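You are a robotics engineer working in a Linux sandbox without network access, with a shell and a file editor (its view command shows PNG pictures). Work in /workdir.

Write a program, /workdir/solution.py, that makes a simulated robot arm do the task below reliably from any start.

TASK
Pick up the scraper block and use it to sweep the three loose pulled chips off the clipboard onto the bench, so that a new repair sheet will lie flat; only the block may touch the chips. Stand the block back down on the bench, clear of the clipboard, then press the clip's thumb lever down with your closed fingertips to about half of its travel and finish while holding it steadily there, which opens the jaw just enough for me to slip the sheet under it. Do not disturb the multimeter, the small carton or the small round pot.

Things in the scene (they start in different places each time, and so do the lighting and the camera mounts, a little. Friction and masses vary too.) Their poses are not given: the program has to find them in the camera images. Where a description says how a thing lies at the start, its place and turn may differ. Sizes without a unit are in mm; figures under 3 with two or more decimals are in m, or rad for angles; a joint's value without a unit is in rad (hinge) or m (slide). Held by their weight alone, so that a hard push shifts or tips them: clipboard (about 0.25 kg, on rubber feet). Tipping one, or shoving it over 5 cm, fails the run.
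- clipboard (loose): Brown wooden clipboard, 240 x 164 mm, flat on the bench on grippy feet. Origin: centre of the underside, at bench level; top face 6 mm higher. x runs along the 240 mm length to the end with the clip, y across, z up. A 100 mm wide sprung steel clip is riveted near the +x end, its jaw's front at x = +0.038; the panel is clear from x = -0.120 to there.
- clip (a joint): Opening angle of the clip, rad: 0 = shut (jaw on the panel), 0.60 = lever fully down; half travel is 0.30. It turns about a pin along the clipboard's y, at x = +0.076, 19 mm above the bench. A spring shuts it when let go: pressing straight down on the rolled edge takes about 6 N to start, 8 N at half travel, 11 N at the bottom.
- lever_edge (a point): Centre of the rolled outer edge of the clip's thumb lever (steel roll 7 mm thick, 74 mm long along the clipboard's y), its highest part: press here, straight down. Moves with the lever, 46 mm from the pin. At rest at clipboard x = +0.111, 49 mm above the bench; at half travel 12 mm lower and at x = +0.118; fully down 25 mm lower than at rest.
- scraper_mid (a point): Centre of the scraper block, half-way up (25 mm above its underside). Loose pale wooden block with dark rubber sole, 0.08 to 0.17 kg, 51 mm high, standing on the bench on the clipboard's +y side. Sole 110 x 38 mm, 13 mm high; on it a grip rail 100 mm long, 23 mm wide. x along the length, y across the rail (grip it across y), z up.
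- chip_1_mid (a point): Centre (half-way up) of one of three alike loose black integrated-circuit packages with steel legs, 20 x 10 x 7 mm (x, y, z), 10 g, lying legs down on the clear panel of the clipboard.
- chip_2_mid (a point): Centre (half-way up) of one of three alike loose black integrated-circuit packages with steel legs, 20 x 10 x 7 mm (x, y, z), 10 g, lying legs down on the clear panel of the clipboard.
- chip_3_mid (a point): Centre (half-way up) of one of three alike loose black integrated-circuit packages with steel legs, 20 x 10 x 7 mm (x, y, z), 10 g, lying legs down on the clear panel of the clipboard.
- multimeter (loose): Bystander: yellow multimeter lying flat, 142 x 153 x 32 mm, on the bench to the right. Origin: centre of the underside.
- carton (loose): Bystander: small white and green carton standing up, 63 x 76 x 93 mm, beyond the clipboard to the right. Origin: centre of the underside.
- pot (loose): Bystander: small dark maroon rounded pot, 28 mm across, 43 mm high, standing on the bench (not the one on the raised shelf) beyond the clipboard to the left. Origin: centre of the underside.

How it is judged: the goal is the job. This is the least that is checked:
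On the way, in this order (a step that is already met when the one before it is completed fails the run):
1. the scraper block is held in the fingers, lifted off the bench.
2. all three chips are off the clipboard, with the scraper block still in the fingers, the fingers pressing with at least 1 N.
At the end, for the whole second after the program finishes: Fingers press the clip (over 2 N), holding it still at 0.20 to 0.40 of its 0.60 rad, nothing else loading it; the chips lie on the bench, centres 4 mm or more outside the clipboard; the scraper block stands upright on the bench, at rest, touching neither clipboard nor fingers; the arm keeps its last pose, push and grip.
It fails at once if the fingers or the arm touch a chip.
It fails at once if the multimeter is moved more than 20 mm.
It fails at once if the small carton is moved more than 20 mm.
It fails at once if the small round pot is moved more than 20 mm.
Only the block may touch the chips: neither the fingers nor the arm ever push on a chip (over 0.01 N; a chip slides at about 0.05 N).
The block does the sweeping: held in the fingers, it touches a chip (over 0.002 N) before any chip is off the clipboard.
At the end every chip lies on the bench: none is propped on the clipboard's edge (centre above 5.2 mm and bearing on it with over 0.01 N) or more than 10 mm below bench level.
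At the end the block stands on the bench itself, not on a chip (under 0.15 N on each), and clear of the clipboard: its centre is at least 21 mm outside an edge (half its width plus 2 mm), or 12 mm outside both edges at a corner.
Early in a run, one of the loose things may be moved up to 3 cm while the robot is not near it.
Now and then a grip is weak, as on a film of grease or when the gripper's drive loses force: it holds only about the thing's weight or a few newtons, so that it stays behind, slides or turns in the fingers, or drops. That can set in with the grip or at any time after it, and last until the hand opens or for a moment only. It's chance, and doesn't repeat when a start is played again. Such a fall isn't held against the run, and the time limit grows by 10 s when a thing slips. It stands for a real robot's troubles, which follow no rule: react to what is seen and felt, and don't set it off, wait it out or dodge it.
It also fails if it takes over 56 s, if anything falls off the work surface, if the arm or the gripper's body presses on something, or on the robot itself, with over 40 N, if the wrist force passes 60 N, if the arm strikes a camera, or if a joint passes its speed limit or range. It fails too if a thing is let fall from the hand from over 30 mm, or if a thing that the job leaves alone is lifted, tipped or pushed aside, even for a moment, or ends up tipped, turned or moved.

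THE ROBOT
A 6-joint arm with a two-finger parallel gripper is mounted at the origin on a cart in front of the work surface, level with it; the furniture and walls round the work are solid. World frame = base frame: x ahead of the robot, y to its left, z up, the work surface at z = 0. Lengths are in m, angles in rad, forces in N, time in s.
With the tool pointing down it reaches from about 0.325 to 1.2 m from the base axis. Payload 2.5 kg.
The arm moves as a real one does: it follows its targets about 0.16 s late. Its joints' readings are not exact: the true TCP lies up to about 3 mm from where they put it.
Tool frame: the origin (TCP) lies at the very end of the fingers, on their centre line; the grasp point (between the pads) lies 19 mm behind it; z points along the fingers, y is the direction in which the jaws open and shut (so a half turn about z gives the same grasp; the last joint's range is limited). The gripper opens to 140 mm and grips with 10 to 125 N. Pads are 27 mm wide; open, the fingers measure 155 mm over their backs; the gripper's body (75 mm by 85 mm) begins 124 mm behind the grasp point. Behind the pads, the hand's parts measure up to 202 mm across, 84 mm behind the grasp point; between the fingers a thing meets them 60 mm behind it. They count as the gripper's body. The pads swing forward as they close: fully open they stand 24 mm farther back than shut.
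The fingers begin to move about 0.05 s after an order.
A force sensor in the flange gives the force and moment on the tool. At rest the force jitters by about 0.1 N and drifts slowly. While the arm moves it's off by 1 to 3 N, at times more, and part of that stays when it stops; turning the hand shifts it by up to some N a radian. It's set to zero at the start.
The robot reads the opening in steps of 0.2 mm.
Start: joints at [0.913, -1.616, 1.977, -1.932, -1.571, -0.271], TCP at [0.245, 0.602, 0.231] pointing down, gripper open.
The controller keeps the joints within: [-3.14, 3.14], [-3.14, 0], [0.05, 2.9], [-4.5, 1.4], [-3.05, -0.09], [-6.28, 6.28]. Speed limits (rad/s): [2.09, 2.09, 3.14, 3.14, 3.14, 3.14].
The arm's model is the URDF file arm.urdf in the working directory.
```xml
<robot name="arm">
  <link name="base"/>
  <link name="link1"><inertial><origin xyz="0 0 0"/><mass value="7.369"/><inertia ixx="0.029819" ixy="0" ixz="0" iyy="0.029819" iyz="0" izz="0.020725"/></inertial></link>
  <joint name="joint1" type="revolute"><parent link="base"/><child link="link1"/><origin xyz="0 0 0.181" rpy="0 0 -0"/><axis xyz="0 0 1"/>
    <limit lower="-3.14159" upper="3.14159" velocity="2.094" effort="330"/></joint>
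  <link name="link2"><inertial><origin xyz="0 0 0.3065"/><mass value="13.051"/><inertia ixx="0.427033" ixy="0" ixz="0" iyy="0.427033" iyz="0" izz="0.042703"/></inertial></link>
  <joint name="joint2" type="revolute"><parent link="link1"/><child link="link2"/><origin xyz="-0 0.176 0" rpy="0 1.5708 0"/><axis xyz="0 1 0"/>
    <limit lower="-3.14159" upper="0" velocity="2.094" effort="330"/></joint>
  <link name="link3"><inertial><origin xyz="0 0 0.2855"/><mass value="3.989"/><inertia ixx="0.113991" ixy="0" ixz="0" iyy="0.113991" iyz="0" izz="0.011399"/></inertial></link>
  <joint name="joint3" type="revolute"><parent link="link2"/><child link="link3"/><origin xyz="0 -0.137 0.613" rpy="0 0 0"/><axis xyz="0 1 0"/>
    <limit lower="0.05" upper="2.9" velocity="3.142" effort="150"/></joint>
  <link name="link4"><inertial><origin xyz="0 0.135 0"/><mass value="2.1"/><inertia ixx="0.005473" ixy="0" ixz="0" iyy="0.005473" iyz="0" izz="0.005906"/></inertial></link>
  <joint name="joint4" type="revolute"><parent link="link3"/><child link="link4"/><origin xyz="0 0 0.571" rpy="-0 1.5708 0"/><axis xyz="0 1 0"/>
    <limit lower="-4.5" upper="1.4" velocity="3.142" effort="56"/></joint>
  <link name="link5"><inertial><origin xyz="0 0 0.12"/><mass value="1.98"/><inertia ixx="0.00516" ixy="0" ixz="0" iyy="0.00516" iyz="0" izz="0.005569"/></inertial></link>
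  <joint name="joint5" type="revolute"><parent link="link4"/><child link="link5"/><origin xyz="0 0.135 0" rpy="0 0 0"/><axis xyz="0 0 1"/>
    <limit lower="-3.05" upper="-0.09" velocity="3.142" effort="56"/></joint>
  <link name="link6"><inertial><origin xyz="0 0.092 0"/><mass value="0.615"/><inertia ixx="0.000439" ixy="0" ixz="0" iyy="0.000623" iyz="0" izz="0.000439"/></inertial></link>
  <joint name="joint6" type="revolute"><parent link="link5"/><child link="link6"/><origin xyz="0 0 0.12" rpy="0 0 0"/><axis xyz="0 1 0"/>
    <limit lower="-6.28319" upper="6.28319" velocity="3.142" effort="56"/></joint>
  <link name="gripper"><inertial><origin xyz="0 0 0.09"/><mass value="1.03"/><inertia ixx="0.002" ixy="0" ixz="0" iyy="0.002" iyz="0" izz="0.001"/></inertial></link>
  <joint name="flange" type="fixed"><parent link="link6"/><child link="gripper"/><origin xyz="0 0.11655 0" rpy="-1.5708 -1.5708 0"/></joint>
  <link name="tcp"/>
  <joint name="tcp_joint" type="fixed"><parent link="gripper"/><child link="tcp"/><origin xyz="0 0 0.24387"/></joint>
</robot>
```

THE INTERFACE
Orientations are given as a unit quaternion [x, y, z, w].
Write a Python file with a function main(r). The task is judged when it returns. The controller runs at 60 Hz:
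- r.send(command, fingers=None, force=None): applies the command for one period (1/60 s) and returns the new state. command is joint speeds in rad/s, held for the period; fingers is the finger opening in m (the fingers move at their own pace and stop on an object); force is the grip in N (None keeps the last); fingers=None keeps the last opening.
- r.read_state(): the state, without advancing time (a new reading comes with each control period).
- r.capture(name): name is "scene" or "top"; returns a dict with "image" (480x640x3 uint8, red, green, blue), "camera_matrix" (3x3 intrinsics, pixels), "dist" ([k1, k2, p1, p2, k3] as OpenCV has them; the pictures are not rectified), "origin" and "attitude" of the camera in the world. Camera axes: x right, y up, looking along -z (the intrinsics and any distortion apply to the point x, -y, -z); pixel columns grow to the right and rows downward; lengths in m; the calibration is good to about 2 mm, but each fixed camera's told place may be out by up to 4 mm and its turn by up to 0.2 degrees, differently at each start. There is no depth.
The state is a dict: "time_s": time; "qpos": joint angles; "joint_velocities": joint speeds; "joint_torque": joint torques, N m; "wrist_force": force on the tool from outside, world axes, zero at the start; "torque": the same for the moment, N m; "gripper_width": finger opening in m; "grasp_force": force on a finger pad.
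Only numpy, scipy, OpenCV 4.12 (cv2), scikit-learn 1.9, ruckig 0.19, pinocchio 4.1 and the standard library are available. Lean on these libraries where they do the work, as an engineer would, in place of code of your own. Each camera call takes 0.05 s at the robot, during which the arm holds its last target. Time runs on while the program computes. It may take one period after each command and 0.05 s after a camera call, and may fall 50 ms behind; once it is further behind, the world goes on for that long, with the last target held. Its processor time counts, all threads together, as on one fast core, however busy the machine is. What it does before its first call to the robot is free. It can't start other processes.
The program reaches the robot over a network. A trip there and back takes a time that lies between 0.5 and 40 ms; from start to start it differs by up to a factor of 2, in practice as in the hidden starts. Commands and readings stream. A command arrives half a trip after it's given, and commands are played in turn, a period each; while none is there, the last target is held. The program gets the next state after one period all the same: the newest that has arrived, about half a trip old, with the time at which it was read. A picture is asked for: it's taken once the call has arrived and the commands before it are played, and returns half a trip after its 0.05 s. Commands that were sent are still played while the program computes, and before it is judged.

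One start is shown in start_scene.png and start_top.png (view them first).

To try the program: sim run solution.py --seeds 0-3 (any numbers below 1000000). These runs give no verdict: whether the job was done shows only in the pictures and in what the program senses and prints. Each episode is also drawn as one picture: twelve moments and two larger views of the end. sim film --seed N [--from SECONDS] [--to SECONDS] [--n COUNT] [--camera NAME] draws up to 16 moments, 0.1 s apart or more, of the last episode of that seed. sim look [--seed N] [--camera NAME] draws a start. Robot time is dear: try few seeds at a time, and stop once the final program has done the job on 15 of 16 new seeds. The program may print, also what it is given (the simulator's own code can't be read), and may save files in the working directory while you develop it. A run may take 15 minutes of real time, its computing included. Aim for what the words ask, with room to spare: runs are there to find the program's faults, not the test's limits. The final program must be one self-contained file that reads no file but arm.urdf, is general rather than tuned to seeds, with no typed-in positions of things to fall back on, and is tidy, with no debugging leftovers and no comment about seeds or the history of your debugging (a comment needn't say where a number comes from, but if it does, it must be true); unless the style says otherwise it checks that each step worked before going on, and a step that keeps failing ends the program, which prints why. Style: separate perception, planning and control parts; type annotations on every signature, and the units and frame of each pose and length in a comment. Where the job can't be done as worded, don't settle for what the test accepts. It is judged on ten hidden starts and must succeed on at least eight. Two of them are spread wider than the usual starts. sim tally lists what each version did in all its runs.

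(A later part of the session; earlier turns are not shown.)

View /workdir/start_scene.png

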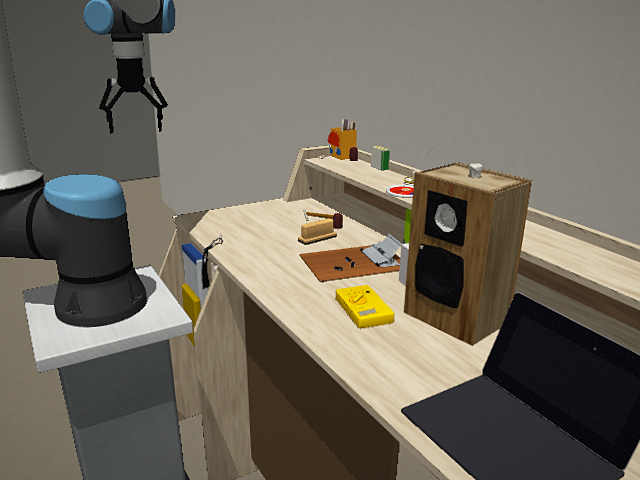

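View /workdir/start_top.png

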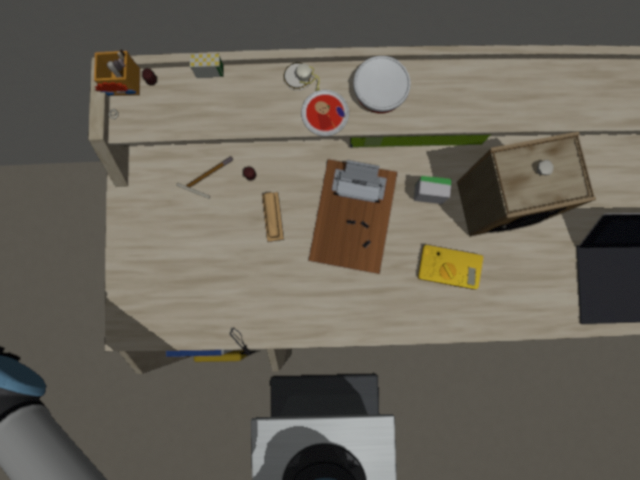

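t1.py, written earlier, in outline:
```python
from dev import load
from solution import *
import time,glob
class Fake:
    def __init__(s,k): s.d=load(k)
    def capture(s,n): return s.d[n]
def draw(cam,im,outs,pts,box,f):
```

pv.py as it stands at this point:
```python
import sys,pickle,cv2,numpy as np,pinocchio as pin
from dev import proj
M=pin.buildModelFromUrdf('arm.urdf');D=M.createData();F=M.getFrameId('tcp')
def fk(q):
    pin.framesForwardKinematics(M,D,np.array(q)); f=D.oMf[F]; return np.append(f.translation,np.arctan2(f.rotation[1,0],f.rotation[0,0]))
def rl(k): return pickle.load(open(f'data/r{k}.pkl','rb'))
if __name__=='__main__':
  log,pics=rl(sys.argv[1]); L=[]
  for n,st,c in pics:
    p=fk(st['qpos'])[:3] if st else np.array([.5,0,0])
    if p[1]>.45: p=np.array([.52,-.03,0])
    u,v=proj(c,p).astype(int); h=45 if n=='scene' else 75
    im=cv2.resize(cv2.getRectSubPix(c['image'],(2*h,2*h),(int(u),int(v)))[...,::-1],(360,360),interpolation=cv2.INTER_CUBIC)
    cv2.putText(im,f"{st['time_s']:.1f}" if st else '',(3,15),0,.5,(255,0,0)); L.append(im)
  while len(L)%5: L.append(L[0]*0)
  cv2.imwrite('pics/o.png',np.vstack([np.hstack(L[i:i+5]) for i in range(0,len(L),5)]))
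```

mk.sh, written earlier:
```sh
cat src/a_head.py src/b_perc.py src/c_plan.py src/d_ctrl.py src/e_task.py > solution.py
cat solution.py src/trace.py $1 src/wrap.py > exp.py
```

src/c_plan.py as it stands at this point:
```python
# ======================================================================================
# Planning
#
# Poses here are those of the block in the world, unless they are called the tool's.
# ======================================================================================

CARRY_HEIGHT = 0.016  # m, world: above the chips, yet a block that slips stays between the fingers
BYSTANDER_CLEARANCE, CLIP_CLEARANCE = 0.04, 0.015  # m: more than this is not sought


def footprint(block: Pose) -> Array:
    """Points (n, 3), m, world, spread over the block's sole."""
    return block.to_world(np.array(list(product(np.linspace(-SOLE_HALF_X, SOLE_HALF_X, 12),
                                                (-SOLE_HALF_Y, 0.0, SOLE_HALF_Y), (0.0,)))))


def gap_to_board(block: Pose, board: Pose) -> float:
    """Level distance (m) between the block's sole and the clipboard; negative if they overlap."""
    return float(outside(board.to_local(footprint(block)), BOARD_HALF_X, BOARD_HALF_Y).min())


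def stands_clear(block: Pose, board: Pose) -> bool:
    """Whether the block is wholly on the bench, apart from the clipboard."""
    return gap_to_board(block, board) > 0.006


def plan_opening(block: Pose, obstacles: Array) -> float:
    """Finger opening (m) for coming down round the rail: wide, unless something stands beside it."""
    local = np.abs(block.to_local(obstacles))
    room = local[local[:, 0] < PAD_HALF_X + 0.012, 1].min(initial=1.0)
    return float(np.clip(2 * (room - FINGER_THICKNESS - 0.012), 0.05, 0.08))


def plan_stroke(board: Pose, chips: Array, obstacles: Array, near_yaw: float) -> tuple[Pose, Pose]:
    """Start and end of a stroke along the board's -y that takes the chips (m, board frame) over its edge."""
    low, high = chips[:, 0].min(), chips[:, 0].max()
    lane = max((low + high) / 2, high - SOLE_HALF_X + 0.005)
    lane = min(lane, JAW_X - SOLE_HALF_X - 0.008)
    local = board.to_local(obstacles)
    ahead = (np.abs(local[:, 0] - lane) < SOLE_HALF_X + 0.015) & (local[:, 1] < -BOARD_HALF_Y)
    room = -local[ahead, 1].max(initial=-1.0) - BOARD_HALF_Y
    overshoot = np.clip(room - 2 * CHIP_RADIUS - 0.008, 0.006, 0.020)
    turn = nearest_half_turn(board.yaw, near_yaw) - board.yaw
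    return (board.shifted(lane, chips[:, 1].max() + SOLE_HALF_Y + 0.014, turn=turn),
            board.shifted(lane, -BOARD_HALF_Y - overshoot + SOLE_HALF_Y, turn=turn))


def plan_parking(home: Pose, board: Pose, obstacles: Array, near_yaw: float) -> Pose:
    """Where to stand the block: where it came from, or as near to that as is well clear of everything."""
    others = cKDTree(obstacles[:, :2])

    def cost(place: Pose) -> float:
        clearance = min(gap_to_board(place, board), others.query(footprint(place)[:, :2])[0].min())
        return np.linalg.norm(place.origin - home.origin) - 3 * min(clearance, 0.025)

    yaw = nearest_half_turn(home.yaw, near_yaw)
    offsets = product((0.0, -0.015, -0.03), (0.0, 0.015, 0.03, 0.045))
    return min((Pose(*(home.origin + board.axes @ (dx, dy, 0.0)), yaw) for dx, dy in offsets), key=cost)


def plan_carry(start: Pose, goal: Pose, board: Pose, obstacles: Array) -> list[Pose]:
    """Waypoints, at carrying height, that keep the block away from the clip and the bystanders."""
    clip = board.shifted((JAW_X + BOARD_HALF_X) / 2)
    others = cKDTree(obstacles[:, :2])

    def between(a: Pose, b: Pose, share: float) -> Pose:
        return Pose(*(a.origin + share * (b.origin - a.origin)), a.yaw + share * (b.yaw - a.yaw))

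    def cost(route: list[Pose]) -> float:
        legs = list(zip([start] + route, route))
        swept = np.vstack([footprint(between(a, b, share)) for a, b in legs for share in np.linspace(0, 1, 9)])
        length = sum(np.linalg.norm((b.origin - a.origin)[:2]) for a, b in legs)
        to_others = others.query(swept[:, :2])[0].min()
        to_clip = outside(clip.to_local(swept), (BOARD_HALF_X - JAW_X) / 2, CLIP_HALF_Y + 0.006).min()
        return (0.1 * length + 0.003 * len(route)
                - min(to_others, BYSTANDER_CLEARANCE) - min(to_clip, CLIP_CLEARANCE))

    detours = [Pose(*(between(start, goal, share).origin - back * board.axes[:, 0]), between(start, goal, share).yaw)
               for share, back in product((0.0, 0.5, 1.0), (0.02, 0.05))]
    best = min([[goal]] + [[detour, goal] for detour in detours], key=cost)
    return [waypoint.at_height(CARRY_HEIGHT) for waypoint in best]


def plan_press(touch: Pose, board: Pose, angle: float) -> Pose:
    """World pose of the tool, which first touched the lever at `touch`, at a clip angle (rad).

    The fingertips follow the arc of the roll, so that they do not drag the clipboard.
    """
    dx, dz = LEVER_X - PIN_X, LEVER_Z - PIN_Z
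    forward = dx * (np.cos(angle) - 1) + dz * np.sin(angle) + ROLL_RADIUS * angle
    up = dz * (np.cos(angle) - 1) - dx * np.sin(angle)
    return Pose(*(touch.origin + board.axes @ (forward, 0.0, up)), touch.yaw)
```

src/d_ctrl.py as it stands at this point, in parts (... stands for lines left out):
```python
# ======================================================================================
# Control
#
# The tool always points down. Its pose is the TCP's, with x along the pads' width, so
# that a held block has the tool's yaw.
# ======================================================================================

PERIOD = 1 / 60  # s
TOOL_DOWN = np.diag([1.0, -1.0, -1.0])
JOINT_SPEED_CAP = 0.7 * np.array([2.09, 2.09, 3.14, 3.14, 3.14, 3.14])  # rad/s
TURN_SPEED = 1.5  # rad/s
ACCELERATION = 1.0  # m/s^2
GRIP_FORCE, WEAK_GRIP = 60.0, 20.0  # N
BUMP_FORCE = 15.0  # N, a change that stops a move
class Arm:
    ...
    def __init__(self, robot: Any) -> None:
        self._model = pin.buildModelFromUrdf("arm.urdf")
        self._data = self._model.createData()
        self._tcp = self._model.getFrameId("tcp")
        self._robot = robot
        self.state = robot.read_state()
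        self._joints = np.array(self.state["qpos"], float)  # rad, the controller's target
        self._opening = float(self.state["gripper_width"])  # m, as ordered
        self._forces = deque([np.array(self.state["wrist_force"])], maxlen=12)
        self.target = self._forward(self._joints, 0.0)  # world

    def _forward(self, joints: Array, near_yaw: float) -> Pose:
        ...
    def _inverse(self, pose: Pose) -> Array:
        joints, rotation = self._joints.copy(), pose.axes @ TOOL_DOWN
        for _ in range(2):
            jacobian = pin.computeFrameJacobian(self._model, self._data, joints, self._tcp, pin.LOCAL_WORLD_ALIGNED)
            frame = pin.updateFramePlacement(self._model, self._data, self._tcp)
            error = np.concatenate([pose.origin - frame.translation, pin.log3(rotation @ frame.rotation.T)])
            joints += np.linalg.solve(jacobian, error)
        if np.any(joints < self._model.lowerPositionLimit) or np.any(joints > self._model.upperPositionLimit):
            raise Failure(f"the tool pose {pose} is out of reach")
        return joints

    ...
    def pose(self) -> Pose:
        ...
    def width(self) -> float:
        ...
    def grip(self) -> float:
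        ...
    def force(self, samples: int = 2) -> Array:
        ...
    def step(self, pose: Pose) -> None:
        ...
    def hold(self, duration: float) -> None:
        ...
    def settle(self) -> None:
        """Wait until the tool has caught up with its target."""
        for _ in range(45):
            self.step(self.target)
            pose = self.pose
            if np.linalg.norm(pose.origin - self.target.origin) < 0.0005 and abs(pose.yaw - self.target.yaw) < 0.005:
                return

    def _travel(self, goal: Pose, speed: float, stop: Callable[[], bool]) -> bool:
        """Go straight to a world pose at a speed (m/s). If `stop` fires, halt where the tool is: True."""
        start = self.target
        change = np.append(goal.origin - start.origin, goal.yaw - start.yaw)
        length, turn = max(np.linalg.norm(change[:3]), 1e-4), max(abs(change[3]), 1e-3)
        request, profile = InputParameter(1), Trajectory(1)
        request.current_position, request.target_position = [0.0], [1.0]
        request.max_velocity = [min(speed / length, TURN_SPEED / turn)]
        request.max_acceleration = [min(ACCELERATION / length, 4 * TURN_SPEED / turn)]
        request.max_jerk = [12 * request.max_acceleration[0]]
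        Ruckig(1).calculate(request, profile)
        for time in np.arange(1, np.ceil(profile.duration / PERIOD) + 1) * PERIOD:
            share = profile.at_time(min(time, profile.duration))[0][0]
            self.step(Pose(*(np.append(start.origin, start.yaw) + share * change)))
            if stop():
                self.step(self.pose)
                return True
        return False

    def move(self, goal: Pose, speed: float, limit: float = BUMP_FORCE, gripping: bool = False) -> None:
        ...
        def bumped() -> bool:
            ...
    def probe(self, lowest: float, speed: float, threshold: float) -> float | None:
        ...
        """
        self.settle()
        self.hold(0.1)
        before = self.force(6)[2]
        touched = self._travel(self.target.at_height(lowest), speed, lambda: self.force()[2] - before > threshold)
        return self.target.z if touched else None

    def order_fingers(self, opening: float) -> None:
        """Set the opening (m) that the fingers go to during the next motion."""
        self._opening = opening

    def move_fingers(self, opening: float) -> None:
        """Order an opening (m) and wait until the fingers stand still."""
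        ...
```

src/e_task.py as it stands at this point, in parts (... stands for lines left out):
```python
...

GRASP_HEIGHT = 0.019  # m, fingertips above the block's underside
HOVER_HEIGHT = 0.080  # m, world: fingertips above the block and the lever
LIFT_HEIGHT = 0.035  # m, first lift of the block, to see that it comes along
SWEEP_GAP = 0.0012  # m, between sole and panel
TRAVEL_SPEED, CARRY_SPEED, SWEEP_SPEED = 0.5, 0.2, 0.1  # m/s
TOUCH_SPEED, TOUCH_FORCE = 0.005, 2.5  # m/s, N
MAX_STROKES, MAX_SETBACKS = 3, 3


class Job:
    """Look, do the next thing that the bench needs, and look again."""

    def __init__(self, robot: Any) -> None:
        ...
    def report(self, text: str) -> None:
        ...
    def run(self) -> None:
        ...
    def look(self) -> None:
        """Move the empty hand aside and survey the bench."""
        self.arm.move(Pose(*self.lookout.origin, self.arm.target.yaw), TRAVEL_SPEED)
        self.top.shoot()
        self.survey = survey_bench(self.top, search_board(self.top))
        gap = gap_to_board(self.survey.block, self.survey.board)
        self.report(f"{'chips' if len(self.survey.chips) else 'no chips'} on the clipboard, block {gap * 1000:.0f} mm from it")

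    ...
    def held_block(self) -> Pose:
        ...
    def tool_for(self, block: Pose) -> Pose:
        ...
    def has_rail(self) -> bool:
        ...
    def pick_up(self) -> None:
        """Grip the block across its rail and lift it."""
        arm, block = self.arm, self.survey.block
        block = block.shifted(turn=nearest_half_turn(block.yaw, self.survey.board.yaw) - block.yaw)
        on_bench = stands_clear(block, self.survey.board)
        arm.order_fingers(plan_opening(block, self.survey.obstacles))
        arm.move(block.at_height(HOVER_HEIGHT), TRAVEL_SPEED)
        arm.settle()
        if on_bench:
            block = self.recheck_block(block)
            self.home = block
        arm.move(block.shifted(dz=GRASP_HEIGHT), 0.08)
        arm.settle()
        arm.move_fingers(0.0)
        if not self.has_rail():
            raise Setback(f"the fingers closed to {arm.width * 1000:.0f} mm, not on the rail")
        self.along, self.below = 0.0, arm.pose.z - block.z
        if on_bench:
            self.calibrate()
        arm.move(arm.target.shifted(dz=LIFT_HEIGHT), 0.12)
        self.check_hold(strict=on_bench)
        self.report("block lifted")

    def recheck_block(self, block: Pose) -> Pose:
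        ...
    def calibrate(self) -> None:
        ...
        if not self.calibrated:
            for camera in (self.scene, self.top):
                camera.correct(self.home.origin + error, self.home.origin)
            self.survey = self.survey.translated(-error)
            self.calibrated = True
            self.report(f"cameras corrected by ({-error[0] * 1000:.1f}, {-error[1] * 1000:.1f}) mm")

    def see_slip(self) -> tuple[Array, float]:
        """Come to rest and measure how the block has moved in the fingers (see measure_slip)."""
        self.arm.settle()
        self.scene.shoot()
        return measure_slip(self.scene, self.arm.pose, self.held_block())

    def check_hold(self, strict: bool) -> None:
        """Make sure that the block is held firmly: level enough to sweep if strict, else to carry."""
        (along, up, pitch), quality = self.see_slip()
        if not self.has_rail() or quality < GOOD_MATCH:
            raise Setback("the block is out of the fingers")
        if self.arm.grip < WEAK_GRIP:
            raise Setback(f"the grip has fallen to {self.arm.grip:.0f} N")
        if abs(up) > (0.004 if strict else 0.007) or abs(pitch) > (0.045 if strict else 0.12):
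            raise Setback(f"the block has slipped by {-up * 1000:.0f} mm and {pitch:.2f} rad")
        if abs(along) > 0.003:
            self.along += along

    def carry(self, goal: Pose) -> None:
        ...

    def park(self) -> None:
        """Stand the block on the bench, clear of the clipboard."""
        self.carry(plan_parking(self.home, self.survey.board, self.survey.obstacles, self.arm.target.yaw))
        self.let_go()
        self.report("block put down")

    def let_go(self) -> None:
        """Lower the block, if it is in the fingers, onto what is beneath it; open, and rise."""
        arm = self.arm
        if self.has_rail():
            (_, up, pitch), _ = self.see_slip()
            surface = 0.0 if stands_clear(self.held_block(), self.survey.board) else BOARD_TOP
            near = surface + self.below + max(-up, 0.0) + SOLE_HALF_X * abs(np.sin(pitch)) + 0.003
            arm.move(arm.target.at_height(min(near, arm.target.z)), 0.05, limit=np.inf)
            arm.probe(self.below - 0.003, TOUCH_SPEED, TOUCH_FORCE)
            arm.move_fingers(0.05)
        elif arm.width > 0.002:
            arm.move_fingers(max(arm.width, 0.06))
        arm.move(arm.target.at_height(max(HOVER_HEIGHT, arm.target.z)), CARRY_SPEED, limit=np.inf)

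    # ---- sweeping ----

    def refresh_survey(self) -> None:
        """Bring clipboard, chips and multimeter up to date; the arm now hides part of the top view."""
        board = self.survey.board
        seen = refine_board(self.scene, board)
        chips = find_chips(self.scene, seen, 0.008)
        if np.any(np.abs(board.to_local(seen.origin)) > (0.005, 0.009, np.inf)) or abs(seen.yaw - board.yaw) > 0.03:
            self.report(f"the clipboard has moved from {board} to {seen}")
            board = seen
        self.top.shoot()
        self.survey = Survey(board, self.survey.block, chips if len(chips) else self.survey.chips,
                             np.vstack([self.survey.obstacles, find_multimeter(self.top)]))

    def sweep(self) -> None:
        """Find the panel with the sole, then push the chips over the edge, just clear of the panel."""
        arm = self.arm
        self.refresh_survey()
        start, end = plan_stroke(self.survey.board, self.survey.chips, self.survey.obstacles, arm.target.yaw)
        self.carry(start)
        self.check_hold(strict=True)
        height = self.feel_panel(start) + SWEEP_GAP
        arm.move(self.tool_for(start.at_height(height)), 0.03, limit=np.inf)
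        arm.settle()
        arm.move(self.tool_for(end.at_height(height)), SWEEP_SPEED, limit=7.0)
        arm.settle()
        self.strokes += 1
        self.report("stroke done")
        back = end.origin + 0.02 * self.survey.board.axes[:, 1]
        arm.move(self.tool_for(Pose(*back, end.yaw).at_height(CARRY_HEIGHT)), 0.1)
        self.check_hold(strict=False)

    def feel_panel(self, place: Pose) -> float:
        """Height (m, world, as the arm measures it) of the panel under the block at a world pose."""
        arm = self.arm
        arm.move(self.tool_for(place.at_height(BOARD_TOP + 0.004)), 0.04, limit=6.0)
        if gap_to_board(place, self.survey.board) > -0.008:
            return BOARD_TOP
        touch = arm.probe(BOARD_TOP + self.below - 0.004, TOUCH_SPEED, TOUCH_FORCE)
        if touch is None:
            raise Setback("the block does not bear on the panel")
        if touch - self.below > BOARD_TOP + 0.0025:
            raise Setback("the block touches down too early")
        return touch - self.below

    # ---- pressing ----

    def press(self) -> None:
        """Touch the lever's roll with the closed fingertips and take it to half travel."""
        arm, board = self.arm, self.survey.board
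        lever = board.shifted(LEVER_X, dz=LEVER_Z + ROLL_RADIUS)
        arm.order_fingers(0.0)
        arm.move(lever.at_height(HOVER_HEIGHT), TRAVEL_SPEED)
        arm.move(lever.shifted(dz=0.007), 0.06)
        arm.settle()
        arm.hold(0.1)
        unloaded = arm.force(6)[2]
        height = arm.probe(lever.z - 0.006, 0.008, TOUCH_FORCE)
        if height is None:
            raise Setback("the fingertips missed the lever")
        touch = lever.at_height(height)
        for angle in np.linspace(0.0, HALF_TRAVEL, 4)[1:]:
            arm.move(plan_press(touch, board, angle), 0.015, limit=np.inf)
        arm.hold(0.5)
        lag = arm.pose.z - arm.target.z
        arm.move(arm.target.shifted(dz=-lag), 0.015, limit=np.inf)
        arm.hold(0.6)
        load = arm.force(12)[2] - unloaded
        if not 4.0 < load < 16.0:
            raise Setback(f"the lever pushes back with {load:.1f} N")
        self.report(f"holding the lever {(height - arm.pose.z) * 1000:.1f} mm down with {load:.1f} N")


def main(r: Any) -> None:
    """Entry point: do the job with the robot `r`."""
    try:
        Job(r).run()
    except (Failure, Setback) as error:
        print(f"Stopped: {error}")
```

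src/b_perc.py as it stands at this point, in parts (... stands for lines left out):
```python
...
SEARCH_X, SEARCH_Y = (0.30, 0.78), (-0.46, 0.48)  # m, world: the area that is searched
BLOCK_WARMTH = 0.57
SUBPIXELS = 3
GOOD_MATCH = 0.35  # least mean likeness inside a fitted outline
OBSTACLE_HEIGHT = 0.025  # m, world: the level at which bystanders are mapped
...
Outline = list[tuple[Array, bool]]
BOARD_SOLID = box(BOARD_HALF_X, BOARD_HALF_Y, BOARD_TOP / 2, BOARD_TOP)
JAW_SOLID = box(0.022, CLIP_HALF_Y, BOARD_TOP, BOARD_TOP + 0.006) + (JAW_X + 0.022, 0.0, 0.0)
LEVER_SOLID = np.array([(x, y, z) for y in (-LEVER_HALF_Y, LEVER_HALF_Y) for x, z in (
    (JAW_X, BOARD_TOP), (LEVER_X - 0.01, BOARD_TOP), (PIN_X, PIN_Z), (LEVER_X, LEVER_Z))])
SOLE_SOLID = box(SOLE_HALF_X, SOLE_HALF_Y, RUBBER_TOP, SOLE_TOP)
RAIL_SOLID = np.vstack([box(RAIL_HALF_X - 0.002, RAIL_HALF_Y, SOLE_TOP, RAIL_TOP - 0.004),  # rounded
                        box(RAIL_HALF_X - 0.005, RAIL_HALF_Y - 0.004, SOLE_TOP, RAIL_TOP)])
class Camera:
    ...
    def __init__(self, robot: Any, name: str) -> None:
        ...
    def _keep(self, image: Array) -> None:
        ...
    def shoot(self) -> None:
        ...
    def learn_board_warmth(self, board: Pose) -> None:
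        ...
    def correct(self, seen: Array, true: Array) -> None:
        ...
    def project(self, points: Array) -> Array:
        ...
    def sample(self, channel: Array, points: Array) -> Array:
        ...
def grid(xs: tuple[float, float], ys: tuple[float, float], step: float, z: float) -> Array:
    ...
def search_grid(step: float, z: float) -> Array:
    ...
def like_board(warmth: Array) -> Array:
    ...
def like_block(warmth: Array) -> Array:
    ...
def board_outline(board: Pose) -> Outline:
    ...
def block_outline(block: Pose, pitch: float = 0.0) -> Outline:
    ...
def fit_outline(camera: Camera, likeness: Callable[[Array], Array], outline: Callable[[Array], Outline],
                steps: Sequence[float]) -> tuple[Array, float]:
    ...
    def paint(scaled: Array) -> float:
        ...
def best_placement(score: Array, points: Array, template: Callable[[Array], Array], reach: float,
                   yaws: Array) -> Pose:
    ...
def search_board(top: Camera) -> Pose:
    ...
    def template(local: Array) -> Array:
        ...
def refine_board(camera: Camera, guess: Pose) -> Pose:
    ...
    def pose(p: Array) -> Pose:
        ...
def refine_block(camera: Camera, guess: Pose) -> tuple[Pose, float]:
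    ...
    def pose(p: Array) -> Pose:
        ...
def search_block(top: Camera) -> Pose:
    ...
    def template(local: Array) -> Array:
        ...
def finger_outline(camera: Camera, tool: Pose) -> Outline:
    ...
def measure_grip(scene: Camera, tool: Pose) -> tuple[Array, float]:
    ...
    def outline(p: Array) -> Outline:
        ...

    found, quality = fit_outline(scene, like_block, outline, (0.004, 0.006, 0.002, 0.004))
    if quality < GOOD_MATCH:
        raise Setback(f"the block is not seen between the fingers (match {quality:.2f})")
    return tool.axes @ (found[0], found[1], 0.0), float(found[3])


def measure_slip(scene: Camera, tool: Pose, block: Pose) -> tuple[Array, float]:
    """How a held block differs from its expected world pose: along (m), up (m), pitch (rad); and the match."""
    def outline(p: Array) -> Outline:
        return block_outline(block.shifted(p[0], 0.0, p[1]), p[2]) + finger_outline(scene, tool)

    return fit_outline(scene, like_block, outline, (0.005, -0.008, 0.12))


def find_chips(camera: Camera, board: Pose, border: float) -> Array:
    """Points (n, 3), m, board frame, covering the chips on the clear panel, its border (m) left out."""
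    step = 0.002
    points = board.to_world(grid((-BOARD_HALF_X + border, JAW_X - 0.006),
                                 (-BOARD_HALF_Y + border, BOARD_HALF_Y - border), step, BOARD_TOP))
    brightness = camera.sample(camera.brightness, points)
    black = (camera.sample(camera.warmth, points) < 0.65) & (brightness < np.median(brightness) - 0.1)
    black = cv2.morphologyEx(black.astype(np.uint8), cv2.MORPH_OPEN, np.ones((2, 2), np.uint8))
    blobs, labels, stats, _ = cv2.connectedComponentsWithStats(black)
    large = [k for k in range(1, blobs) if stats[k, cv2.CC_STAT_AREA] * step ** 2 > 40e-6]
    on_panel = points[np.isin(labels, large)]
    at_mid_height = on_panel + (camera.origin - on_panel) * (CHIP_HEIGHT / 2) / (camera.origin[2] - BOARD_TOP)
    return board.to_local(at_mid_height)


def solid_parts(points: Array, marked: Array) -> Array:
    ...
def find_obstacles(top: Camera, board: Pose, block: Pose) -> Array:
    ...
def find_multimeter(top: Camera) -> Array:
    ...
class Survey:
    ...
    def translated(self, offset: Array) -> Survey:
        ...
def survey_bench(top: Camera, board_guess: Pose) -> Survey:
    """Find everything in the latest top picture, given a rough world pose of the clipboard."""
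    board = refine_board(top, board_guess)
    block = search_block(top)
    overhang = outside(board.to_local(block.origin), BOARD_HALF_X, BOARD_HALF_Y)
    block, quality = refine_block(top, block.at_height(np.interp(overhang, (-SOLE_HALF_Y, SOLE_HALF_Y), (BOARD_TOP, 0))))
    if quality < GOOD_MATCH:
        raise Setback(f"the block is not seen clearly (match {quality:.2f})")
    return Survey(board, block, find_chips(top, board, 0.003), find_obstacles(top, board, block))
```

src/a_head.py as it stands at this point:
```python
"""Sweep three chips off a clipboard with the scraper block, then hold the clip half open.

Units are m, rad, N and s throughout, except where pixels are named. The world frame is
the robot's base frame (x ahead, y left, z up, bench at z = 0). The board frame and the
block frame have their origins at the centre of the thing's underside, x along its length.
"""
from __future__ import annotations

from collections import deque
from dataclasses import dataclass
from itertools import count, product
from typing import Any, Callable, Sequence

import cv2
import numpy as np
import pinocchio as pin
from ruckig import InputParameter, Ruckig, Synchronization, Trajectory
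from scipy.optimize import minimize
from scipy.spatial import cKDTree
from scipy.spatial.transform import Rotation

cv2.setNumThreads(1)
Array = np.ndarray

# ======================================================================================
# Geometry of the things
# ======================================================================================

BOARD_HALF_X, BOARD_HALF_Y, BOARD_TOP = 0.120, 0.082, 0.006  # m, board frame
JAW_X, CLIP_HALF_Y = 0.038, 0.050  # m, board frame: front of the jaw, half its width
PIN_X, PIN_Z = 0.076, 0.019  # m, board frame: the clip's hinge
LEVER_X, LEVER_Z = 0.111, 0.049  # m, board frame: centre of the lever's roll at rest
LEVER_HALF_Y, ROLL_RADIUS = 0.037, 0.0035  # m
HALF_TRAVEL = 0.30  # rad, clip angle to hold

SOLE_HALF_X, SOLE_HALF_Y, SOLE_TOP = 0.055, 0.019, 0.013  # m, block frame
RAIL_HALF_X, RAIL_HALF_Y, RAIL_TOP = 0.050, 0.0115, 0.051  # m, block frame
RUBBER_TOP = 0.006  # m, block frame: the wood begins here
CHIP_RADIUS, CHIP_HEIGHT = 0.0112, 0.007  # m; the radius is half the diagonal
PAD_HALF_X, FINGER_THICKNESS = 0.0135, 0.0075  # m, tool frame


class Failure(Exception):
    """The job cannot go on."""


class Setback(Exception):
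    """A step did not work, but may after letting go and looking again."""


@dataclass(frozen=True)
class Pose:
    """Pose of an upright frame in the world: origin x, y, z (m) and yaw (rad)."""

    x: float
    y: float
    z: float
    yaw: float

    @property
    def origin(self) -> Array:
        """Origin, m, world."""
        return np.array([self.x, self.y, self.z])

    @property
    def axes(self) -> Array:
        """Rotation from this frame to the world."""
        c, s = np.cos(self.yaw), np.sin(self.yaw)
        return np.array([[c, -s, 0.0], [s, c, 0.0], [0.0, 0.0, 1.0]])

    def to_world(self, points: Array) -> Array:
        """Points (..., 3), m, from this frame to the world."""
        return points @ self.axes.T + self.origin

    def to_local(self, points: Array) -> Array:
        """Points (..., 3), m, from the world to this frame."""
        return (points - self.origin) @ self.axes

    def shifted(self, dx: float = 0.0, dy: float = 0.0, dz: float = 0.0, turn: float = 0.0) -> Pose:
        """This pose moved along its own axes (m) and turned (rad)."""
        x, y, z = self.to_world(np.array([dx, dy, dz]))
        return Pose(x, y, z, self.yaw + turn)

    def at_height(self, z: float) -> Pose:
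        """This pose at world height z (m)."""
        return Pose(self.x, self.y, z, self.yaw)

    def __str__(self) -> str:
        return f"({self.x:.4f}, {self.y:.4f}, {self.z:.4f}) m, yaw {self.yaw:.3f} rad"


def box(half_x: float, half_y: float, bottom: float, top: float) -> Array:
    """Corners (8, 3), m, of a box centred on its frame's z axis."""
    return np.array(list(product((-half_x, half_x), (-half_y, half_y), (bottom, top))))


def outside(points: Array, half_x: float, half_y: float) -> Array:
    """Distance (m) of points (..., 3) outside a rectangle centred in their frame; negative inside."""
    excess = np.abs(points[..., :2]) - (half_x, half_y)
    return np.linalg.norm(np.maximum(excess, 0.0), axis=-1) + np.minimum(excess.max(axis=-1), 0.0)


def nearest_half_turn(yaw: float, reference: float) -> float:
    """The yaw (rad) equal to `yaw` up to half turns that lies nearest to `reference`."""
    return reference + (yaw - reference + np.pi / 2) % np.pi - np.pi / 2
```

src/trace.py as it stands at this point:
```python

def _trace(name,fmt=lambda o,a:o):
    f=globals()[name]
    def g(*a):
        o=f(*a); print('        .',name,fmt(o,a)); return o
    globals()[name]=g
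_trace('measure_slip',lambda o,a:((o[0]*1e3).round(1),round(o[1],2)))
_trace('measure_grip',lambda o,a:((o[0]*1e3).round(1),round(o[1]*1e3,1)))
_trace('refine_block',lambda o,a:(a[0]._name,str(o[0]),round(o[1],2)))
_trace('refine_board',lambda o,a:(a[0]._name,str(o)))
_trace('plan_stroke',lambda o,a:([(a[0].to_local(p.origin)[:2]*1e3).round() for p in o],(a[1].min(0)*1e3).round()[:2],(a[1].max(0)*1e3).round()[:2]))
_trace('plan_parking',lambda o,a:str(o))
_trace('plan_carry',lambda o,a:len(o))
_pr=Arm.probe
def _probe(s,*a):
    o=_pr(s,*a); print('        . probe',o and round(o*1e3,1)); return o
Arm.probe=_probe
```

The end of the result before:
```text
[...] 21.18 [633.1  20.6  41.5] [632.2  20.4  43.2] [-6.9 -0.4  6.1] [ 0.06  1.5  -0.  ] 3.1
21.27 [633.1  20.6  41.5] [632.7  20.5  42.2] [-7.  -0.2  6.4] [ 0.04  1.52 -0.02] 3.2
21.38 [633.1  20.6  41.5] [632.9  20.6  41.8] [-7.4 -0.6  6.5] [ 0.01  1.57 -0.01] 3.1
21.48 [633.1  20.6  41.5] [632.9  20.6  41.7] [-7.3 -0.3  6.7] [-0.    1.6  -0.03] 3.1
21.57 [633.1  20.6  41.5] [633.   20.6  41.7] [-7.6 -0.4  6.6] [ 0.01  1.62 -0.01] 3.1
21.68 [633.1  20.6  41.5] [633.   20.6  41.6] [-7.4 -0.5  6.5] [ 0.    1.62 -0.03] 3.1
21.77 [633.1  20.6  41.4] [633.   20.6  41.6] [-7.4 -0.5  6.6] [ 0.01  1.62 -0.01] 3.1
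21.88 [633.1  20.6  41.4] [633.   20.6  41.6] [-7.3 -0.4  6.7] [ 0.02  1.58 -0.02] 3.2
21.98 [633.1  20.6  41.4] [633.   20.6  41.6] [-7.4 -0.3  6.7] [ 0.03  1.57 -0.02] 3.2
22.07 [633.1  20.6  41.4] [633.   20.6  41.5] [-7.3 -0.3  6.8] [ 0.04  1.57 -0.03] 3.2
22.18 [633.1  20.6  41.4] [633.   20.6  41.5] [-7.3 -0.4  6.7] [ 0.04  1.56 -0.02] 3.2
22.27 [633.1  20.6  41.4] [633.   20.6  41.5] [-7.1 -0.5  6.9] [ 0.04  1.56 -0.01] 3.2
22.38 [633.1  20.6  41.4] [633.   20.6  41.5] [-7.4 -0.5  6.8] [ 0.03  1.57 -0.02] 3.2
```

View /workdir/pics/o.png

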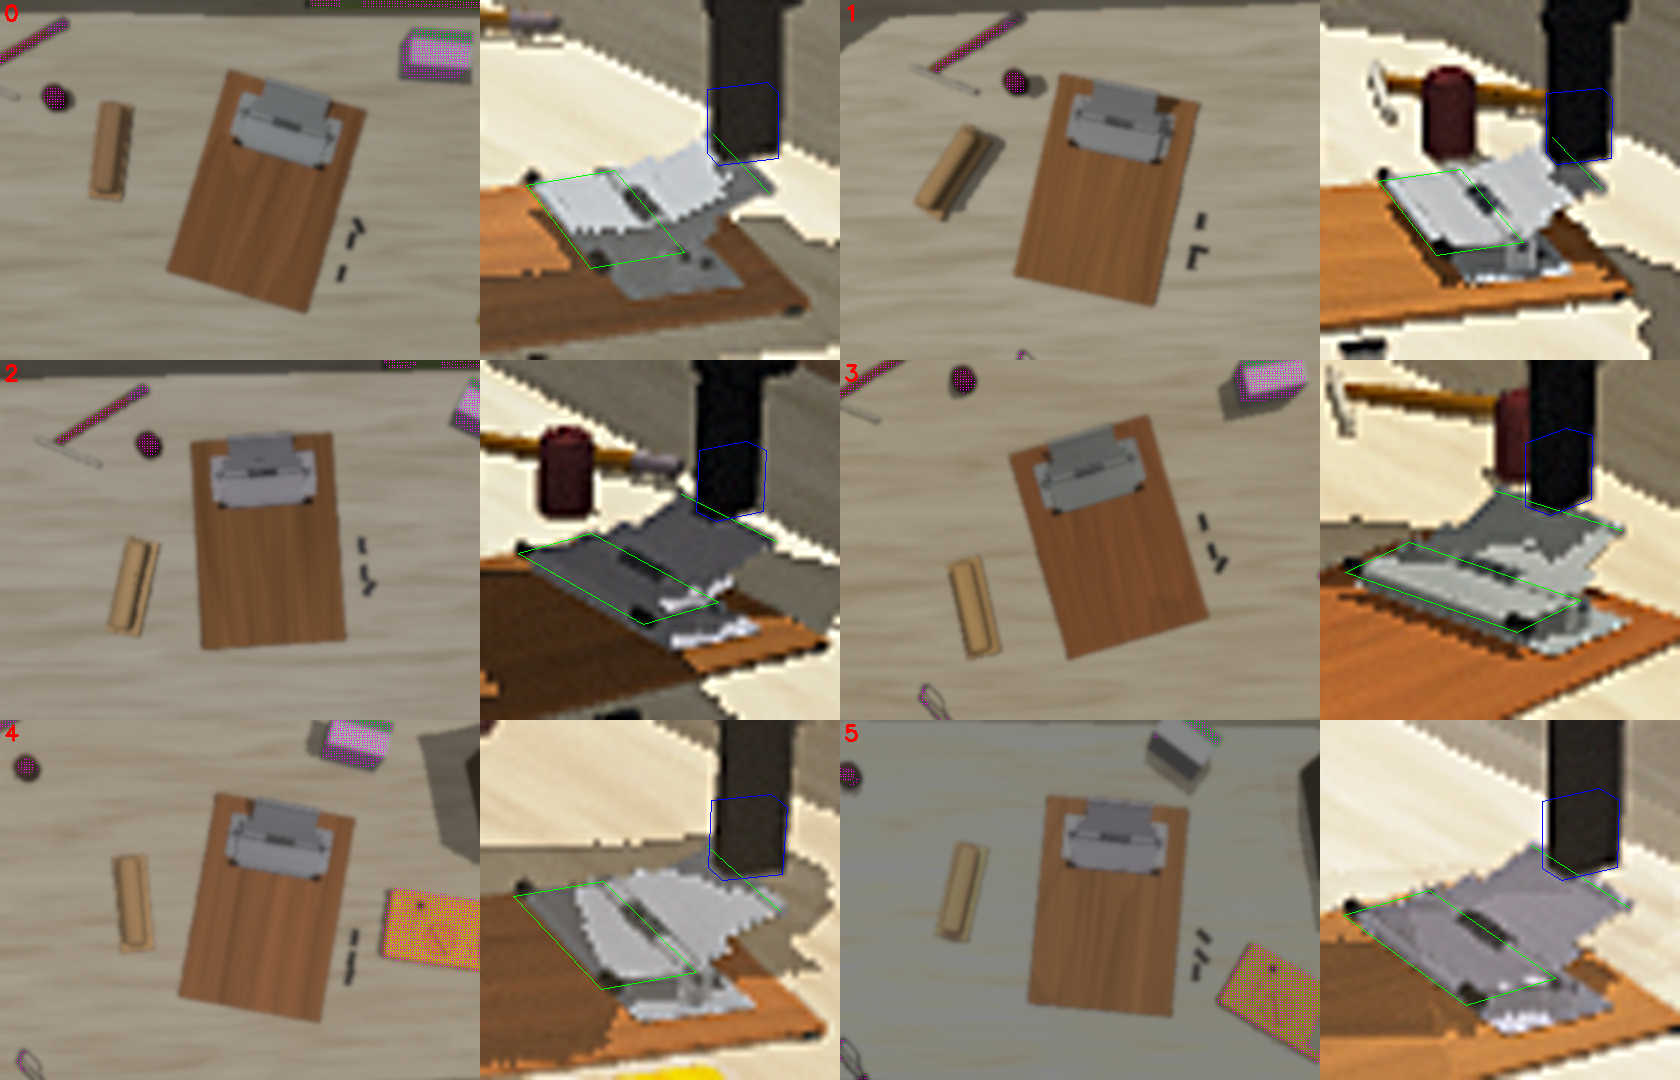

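```bash
cd /workdir; cat > sub.py <<'E'
def sub(p,*pairs):
    s=open(p).read()
    for a,b in pairs:
        assert s.count(a)==1,(p,a,s.count(a)); s=s.replace(a,b)
    open(p,'w').write(s)
def cut(p,a,b,new):
    s=open(p).read(); i=s.index(a); j=s.index(b,i); open(p,'w').write(s[:i]+new+s[j:])
E
python - <<'E'
from sub import *
sub('src/c_plan.py',(" + ROLL_RADIUS * angle",""),("np.clip(room - 2 * CHIP_RADIUS - 0.008, 0.006, 0.020)","np.clip(room - 2 * CHIP_RADIUS - 0.012, 0.006, 0.016)"))
sub('src/d_ctrl.py',
("""# The tool always points down. Its pose is the TCP's, with x along the pads' width, so
# that a held block has the tool's yaw.""","""# The tool points down, or leans about its y axis. Its pose is the TCP's, with x along the
# pads' width, so that a held block has the tool's yaw."""),
("        self.target = self._forward(","        self._lean = 0.0  # rad, the hand's top towards the tool's -x\n        self.target = self._forward("),
("        joints, rotation = self._joints.copy(), pose.axes @ TOOL_DOWN\n","        joints = self._joints.copy()\n        rotation = pose.axes @ pin.rpy.rpyToMatrix(0.0, -self._lean, 0.0) @ TOOL_DOWN\n"))
cut('src/d_ctrl.py','    def _travel','    def order_fingers','''    def _travel(self, goal: Pose, lean: float, speed: float, stop: Callable[[], bool], linger: float = 0.0) -> bool:
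        """Go straight to a world pose and lean (rad) at a speed (m/s), and linger there (s).

        If `stop` fires on the way, halt where the tool is and return True.
        """
        start = np.append(self.target.origin, (self.target.yaw, self._lean))
        change = np.append(goal.origin, (goal.yaw, lean)) - start
        length, turn = max(np.linalg.norm(change[:3]), 1e-4), max(np.linalg.norm(change[3:]), 1e-3)
        request, profile = InputParameter(1), Trajectory(1)
        request.current_position, request.target_position = [0.0], [1.0]
        request.max_velocity = [min(speed / length, TURN_SPEED / turn)]
        request.max_acceleration = [min(ACCELERATION / length, 4 * TURN_SPEED / turn)]
        request.max_jerk = [12 * request.max_acceleration[0]]
        Ruckig(1).calculate(request, profile)
        for time in np.arange(1, np.ceil((profile.duration + linger) / PERIOD) + 1) * PERIOD:
            *pose, self._lean = start + change * profile.at_time(min(time, profile.duration))[0][0]
            self.step(Pose(*pose))
            if stop():
                self.step(self.pose)
                return True
        return False

    def move(self, goal: Pose, speed: float, limit: float = BUMP_FORCE, gripping: bool = False,
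             lean: float | None = None) -> None:
        """Move to a world pose at a speed (m/s), changing to a new lean (rad) if one is given.

        A change of force above `limit` (N) stops the move as a setback; so does, if `gripping`, a weak grip.
        """
        before = self.force(4)

        def bumped() -> bool:
            return bool(np.linalg.norm(self.force(3) - before) > limit)

        def stop() -> bool:
            return bumped() or (gripping and self.grip < WEAK_GRIP)

        if self._travel(goal, self._lean if lean is None else lean, speed, stop):
            reason = f"the tool met resistance at {self.pose}" if bumped() else "the grip has gone weak"
            self.hold(0.3)
            raise Setback(reason)

    def probe(self, lowest: float, speed: float, threshold: float) -> float | None:
        """Descend (m/s) until the tool is pushed up by `threshold` (N) or is at world height `lowest` (m).

        Returns the tool's world height (m) at the touch, or None without one.
        """
        self.settle()
        self.hold(0.1)
        before = self.force(6)[2]
        touched = self._travel(self.target.at_height(lowest), self._lean, speed,
                               lambda: self.force()[2] - before > threshold, linger=0.25)
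        return self.target.z if touched else None

''')
T='src/e_task.py'
sub(T,("self.arm.target.yaw), TRAVEL_SPEED)","self.arm.target.yaw), TRAVEL_SPEED, lean=0.0)"),
("nearest_half_turn(block.yaw, self.survey.board.yaw)","nearest_half_turn(block.yaw, 0.0)"),
("MAX_STROKES, MAX_SETBACKS = 3, 3","PRESS_LEAN = 0.2  # rad, keeps the hand away from the shelf behind the clipboard\nPRESS_YIELD = 0.00012  # m/N, how the fingertips give way to drag along the clipboard\nMAX_STROKES, MAX_SETBACKS = 3, 3"))
cut(T,'    def check_hold','    def carry','''    def check_hold(self, strict: bool) -> float:
        """Make sure that the block is held firmly: level enough to sweep if strict, else to carry.

        Returns its sag (m).
        """
        slip, quality = self.see_slip()
        if not self.has_rail() or quality < GOOD_MATCH:
            raise Setback("the block is out of the fingers")
        if self.arm.grip < WEAK_GRIP:
            raise Setback(f"the grip has fallen to {self.arm.grip:.0f} N")
        if abs(slip.up) > (0.004 if strict else 0.007) or abs(slip.pitch) > (0.045 if strict else 0.12):
            raise Setback(f"the block has slipped by {-slip.up * 1000:.0f} mm and {slip.pitch:.2f} rad")
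        if abs(slip.along) > 0.003:
            self.along += slip.along
        return slip.sag

''')
cut(T,'    def let_go','    # ---- sweeping','''    def touch_down(self, highest: float, lowest: float) -> float | None:
        """Lower the block until it bears on something, expected between two world heights (m) of its origin.

        Returns that height (m, as the arm measures it), or None if nothing was felt.
        """
        near = highest + self.below + 0.003
        touch = self.arm.probe(near, 0.03, 2 * TOUCH_FORCE) if near < self.arm.target.z else None
        if touch is None:
            touch = self.arm.probe(lowest + self.below - 0.003, TOUCH_SPEED, TOUCH_FORCE)
        return None if touch is None else touch - self.below

    def let_go(self) -> None:
        """Lower the block, if it is in the fingers, onto what is beneath it; open, and rise."""
        arm = self.arm
        if self.has_rail():
            slip, _ = self.see_slip()
            block, board = self.held_block(), self.survey.board
            self.touch_down(slip.sag + (0.0 if stands_clear(block, board) else BOARD_TOP), support_height(block, board))
            arm.move_fingers(0.05)
        elif arm.width > 0.002:
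            arm.move_fingers(max(arm.width, 0.06))
        arm.move(arm.target.at_height(max(HOVER_HEIGHT, arm.target.z)), CARRY_SPEED, limit=np.inf)

''')
cut(T,'    def sweep','def main','''    def sweep(self) -> None:
        """Find the panel with the sole, then push the chips over the edge, just clear of the panel."""
        arm = self.arm
        self.refresh_survey()
        board = self.survey.board
        start, end = plan_stroke(board, self.survey.chips, self.survey.obstacles, arm.target.yaw)
        self.carry(start)
        height = self.feel_panel(start, self.check_hold(strict=True)) + SWEEP_GAP
        arm.move(self.tool_for(start.at_height(height)), 0.03, limit=np.inf)
        arm.settle()
        self.strokes += 1
        try:
            arm.move(self.tool_for(end.at_height(height)), SWEEP_SPEED, limit=7.0)
            arm.settle()
            self.report("stroke done")
        except Setback as snag:
            self.report(f"stroke cut short: {snag}")
        back = Pose(*(self.held_block().origin + 0.02 * board.axes[:, 1]), end.yaw)
        arm.move(self.tool_for(back.at_height(CARRY_HEIGHT)), SWEEP_SPEED, limit=np.inf)
        self.check_hold(strict=False)

    def feel_panel(self, place: Pose, sag: float) -> float:
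        """Height (m, world, as the arm measures it) at which the block, sagging (m) at a world pose, meets the panel."""
        if gap_to_board(place, self.survey.board) > -0.008:
            return BOARD_TOP + sag
        height = self.touch_down(BOARD_TOP + sag, BOARD_TOP)
        if height is None:
            raise Setback("the block does not bear on the panel")
        if height > BOARD_TOP + 0.0025:
            raise Setback("the block touches down too early")
        return height

    # ---- pressing ----

    def press(self) -> None:
        """Touch the lever's roll with the closed fingertips and take it to half travel."""
        arm, board = self.arm, self.survey.board
        lever = board.shifted(LEVER_X, dz=LEVER_Z + ROLL_RADIUS, turn=nearest_half_turn(board.yaw, 0.0) - board.yaw)
        arm.order_fingers(0.0)
        arm.move(lever.at_height(HOVER_HEIGHT), TRAVEL_SPEED, lean=PRESS_LEAN)
        arm.move(lever.shifted(dz=0.007), 0.06)
        arm.settle()
        arm.hold(0.1)
        unloaded = arm.force(6)
        height = arm.probe(lever.z - 0.005, 0.008, TOUCH_FORCE)
        if height is None:
            raise Setback("the fingertips missed the lever")

        touch, along_board, relief = lever.at_height(height), board.axes[:, 0], 0.0
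        for angle in HALF_TRAVEL * np.array([0.25, 0.5, 0.75, 1.0, 1.0]):
            goal = plan_press(touch, board, angle)
            arm.move(Pose(*(goal.origin + relief * along_board), goal.yaw), 0.015, limit=np.inf)
            arm.hold(0.3)
            load = arm.force(6) - unloaded
            if not 3.0 < load[2] < 16.0:
                raise Setback(f"the lever pushes back with {load[2]:.1f} N")
            relief = np.clip(relief + PRESS_YIELD * (load @ along_board), -0.002, 0.002)
        arm.hold(0.6)
        depth, load = height - arm.pose.z, arm.force(12) - unloaded
        if abs(arm.pose.z - goal.z) > 0.0015 or load[2] < 3.0:
            raise Setback(f"the lever is {depth * 1000:.1f} mm down with {load[2]:.1f} N")
        self.report(f"holding the lever {depth * 1000:.1f} mm down with {load[2]:.1f} N, "
                    f"{np.linalg.norm(load[:2]):.1f} N sideways")


''')
sub(T,("def see_slip(self) -> tuple[Array, float]:","def see_slip(self) -> tuple[Slip, float]:"),("in the fingers (see measure_slip).","in the fingers; also gives the match."))
P='src/b_perc.py'
cut(P,'def measure_slip','def find_chips','''@dataclass(frozen=True)
class Slip:
    """How the block has moved in the fingers; block frame."""

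    along: float  # m
    up: float  # m
    pitch: float  # rad

    @property
    def sag(self) -> float:
        """How much lower (m) the block's lowest end hangs than it should."""
        return max(SOLE_HALF_X * abs(np.sin(self.pitch)) - self.up, 0.0)


def measure_slip(scene: Camera, tool: Pose, block: Pose) -> tuple[Slip, float]:
    """How a held block differs from its expected world pose, and the match."""
    def outline(p: Array) -> Outline:
        return block_outline(block.shifted(p[0], 0.0, p[1]), p[2]) + finger_outline(scene, tool)

    found, quality = fit_outline(scene, like_block, outline, (0.005, -0.008, 0.12))
    return Slip(*found), quality


''')
sub(P,("""    overhang = outside(board.to_local(block.origin), BOARD_HALF_X, BOARD_HALF_Y)
    block, quality = refine_block(top, block.at_height(np.interp(overhang, (-SOLE_HALF_Y, SOLE_HALF_Y), (BOARD_TOP, 0))))
""","""    block, quality = refine_block(top, block.at_height(support_height(block, board)))
"""))
sub('src/a_head.py',("def nearest_half_turn",'''def support_height(block: Pose, board: Pose) -> float:
    """World height (m) of the block's origin if it stands there: on the board, the bench or both."""
    overhang = outside(board.to_local(block.origin), BOARD_HALF_X, BOARD_HALF_Y)
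    return float(np.interp(overhang, (-SOLE_HALF_Y, SOLE_HALF_Y), (BOARD_TOP, 0.0)))


def nearest_half_turn'''))
sub('src/trace.py',("(o[0]*1e3).round(1),round(o[1],2)","(np.array([o[0].along,o[0].up,o[0].pitch])*1e3).round(1),round(o[1],2)"))
E
sh mk.sh
cat > t3.py <<'E'
# convergence of the scene-camera fits from guesses 3 cm off, with the arm in the picture
from t1 import *
from pv import rl
class Fk:
    def capture(s,n): return s.c[n]
rng=np.random.default_rng(0)
import sys
for k in sys.argv[1:]:
    log,pics=rl(k); f=Fk(); f.c={'top':pics[0][2],'scene':pics[1][2]}
    top,sc=Camera(f,'top'),Camera(f,'scene'); g=search_board(top); top.learn_board_warmth(g); sc.learn_board_warmth(g); s=survey_bench(top,g)
    sc.correct(refine_block(sc,s.block)[0].origin,s.block.origin)
    S=[c for n,_,c in pics if n=='scene']
    for fn,ref,pic in ((lambda g:refine_block(sc,g)[0],s.block,S[1]),(lambda g:refine_board(sc,g),s.board,S[3])):
        f.c['scene']=pic; sc.shoot(); E=[]
        for a in np.arange(0,6.28,.3):
            p=fn(ref.shifted(.033*np.cos(a),.033*np.sin(a),turn=rng.uniform(-.3,.3))); E.append([*ref.to_local(p.origin)[:2]*1e3,p.yaw-ref.yaw])
        print(k,np.median(E,0).round(2),np.abs(E).max(0).round(2))
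E
python t3.py 0 1 2 3 4 5; sim run exp.py --seeds 4,8,9,11 2>&1 | grep -v "plan_carry\|^seed.*drawn\|refine_\|plan_park"
```

```text
0 [0.31 0.34 0.05] [0.57 0.91 0.06]
0 [-0.09 -3.21 -0.  ] [0.66 3.44 0.01]
1 [-0.   -0.27 -0.02] [0.67 1.16 0.05]
1 [-1.36 -3.44  0.  ] [1.66 4.09 0.01]
2 [0.02 0.77 0.01] [0.24 1.37 0.03]
2 [-0.36  0.42 -0.  ] [1.09 0.89 0.01]
3 [-0.15  0.19  0.04] [0.85 0.55 0.06]
3 [-1.6  -1.99  0.01] [1.88 2.56 0.01]
4 [ 0.25 -0.05  0.02] [0.49 0.27 0.03]
4 [-0.17 -1.97 -0.  ] [0.62 2.15 0.01]
5 [0.05 0.26 0.01] [0.72 0.58 0.03]
5 [-1.46  0.33 -0.  ] [1.63 0.7  0.01]
seed 4: ran (25.77 s, 0.15 s of it while the program computed)
  peaks (forces smoothed over 0.04 s; joint_speed as a share of its limit): {'wrist_N': 14.11, 'joint_speed': 0.45}
  printed:
            . measure_grip (array([-4.5, -0.5,  0. ]), 4.8)
      3.8 s  cameras corrected by (4.5, 0.5) mm
            . measure_slip (array([-0.3,  0.3,  9.5]), 0.88)
      4.6 s  block lifted
            . plan_stroke ([array([-52.,  75.]), array([-52., -79.])], array([-114.,  -43.]), array([-2., 42.]))
            . measure_slip (array([-1.1,  0.5, -7.3]), 0.88)
            . probe None
            . probe 24.7
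      9.8 s  stroke done
            . measure_slip (array([-1.3,  0.5,  2.1]), 0.89)
            . measure_slip (array([ -0.7,   0.2, -16.7]), 0.88)
            . probe None
            . probe 19.4
     15.0 s  block put down
     16.8 s  no chips on the clipboard, block 43 mm from it
            . probe 52.8
     24.4 s  holding the lever 10.9 mm down with 8.8 N, 0.7 N sideways
    saved 6 t 24.375
seed 8: ran (33.82 s, 0.13 s of it while the program computed)
  peaks (forces smoothed over 0.04 s; joint_speed as a share of its limit): {'wrist_N': 12.12, 'joint_speed': 0.42}
  printed:
            . measure_grip (array([-0.5, -0.7,  0. ]), 1.3)
      3.7 s  cameras corrected by (0.5, 0.7) mm
            . measure_slip (array([ 0.2, -0. , -8. ]), 0.75)
      4.5 s  setback: the grip has fallen to 17 N
            . measure_slip (array([ 0.3, -0.1, -8.3]), 0.75)
            . probe None
            . probe 19.1
      9.7 s  chips on the clipboard, block 52 mm from it
            . measure_grip (array([-1. , -0.6,  0. ]), 1.5)
            . measure_slip (array([-0.4, -0.2, -7.6]), 0.75)
     14.1 s  block lifted
            . plan_stroke ([array([-60., 100.]), array([-60., -79.])], array([-117.,  -46.]), array([-10.,  67.]))
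            . measure_slip (array([-0.8, -0.1, -2. ]), 0.77)
     18.0 s  stroke done
            . measure_slip (array([-1.9,  0.4, -5.1]), 0.79)
            . measure_slip (array([-0.6, -0.4,  1.7]), 0.74)
            . probe None
            . probe 19.3
     23.5 s  block put down
     25.1 s  no chips on the clipboard, block 51 mm from it
            . probe 53.1
     32.4 s  holding the lever 10.9 mm down with 8.3 N, 1.6 N sideways
    saved 8 t 32.425
seed 9: ran (26.37 s, 0.17 s of it while the program computed)
  peaks (forces smoothed over 0.04 s; joint_speed as a share of its limit): {'wrist_N': 11.23, 'joint_speed': 0.41}
  printed:
            . measure_grip (array([4.6, 0.9, 0. ]), -2.7)
      3.6 s  cameras corrected by (-4.6, -0.9) mm
            . measure_slip (array([ 0.4, -0.1,  3.8]), 0.8)
      4.4 s  block lifted
            . plan_stroke ([array([-42.,  66.]), array([-42., -79.])], array([-79., -47.]), array([-6., 33.]))
            . measure_slip (array([  2.3,   0.9, -31.2]), 0.88)
            . probe None
            . probe 24.5
     10.2 s  stroke done
            . measure_slip (array([-2.1,  0.9,  6.5]), 0.84)
            . measure_slip (array([ 0.5, -0.1, -2.7]), 0.79)
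            . probe None
            . probe 19.3
     16.1 s  block put down
     17.6 s  no chips on the clipboard, block 62 mm from it
            . probe 53.3
     25.0 s  holding the lever 10.9 mm down with 8.4 N, 1.7 N sideways
    saved 7 t 24.975
seed 11: ran (31.1 s, 0.21 s of it while the program computed)
  peaks (forces smoothed over 0.04 s; joint_speed as a share of its limit): {'wrist_N': 17.78, 'joint_speed': 0.41}
  printed:
            . measure_grip (array([-6.1, -2.6,  0. ]), 3.7)
      3.7 s  cameras corrected by (6.1, 2.6) mm
            . measure_slip (array([ -0.6, -36.3, -12.4]), 0.92)
      4.5 s  setback: the block is out of the fingers
      6.4 s  chips on the clipboard, block 57 mm from it
            . measure_grip (array([-0.9,  1.2,  0. ]), 1.0)
            . measure_slip (array([-1.6, -0.3, 10.2]), 0.86)
     10.7 s  block lifted
            . plan_stroke ([array([-30.,  60.]), array([-30., -79.])], array([-57., -48.]), array([-4., 27.]))
            . measure_slip (array([-2.1,  0. ,  0.2]), 0.87)
            . probe None
            . probe 24.6
     15.7 s  stroke done
            . measure_slip (array([-2.3,  0.3, -0.2]), 0.87)
            . measure_slip (array([-1.3,  0.1, -5.4]), 0.87)
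            . probe None
            . probe 19.3
     20.9 s  block put down
     22.4 s  no chips on the clipboard, block 55 mm from it
            . probe 52.6
     29.7 s  holding the lever 10.8 mm down with 9.2 N, 0.9 N sideways
    saved 9 t 29.7
4 run
```

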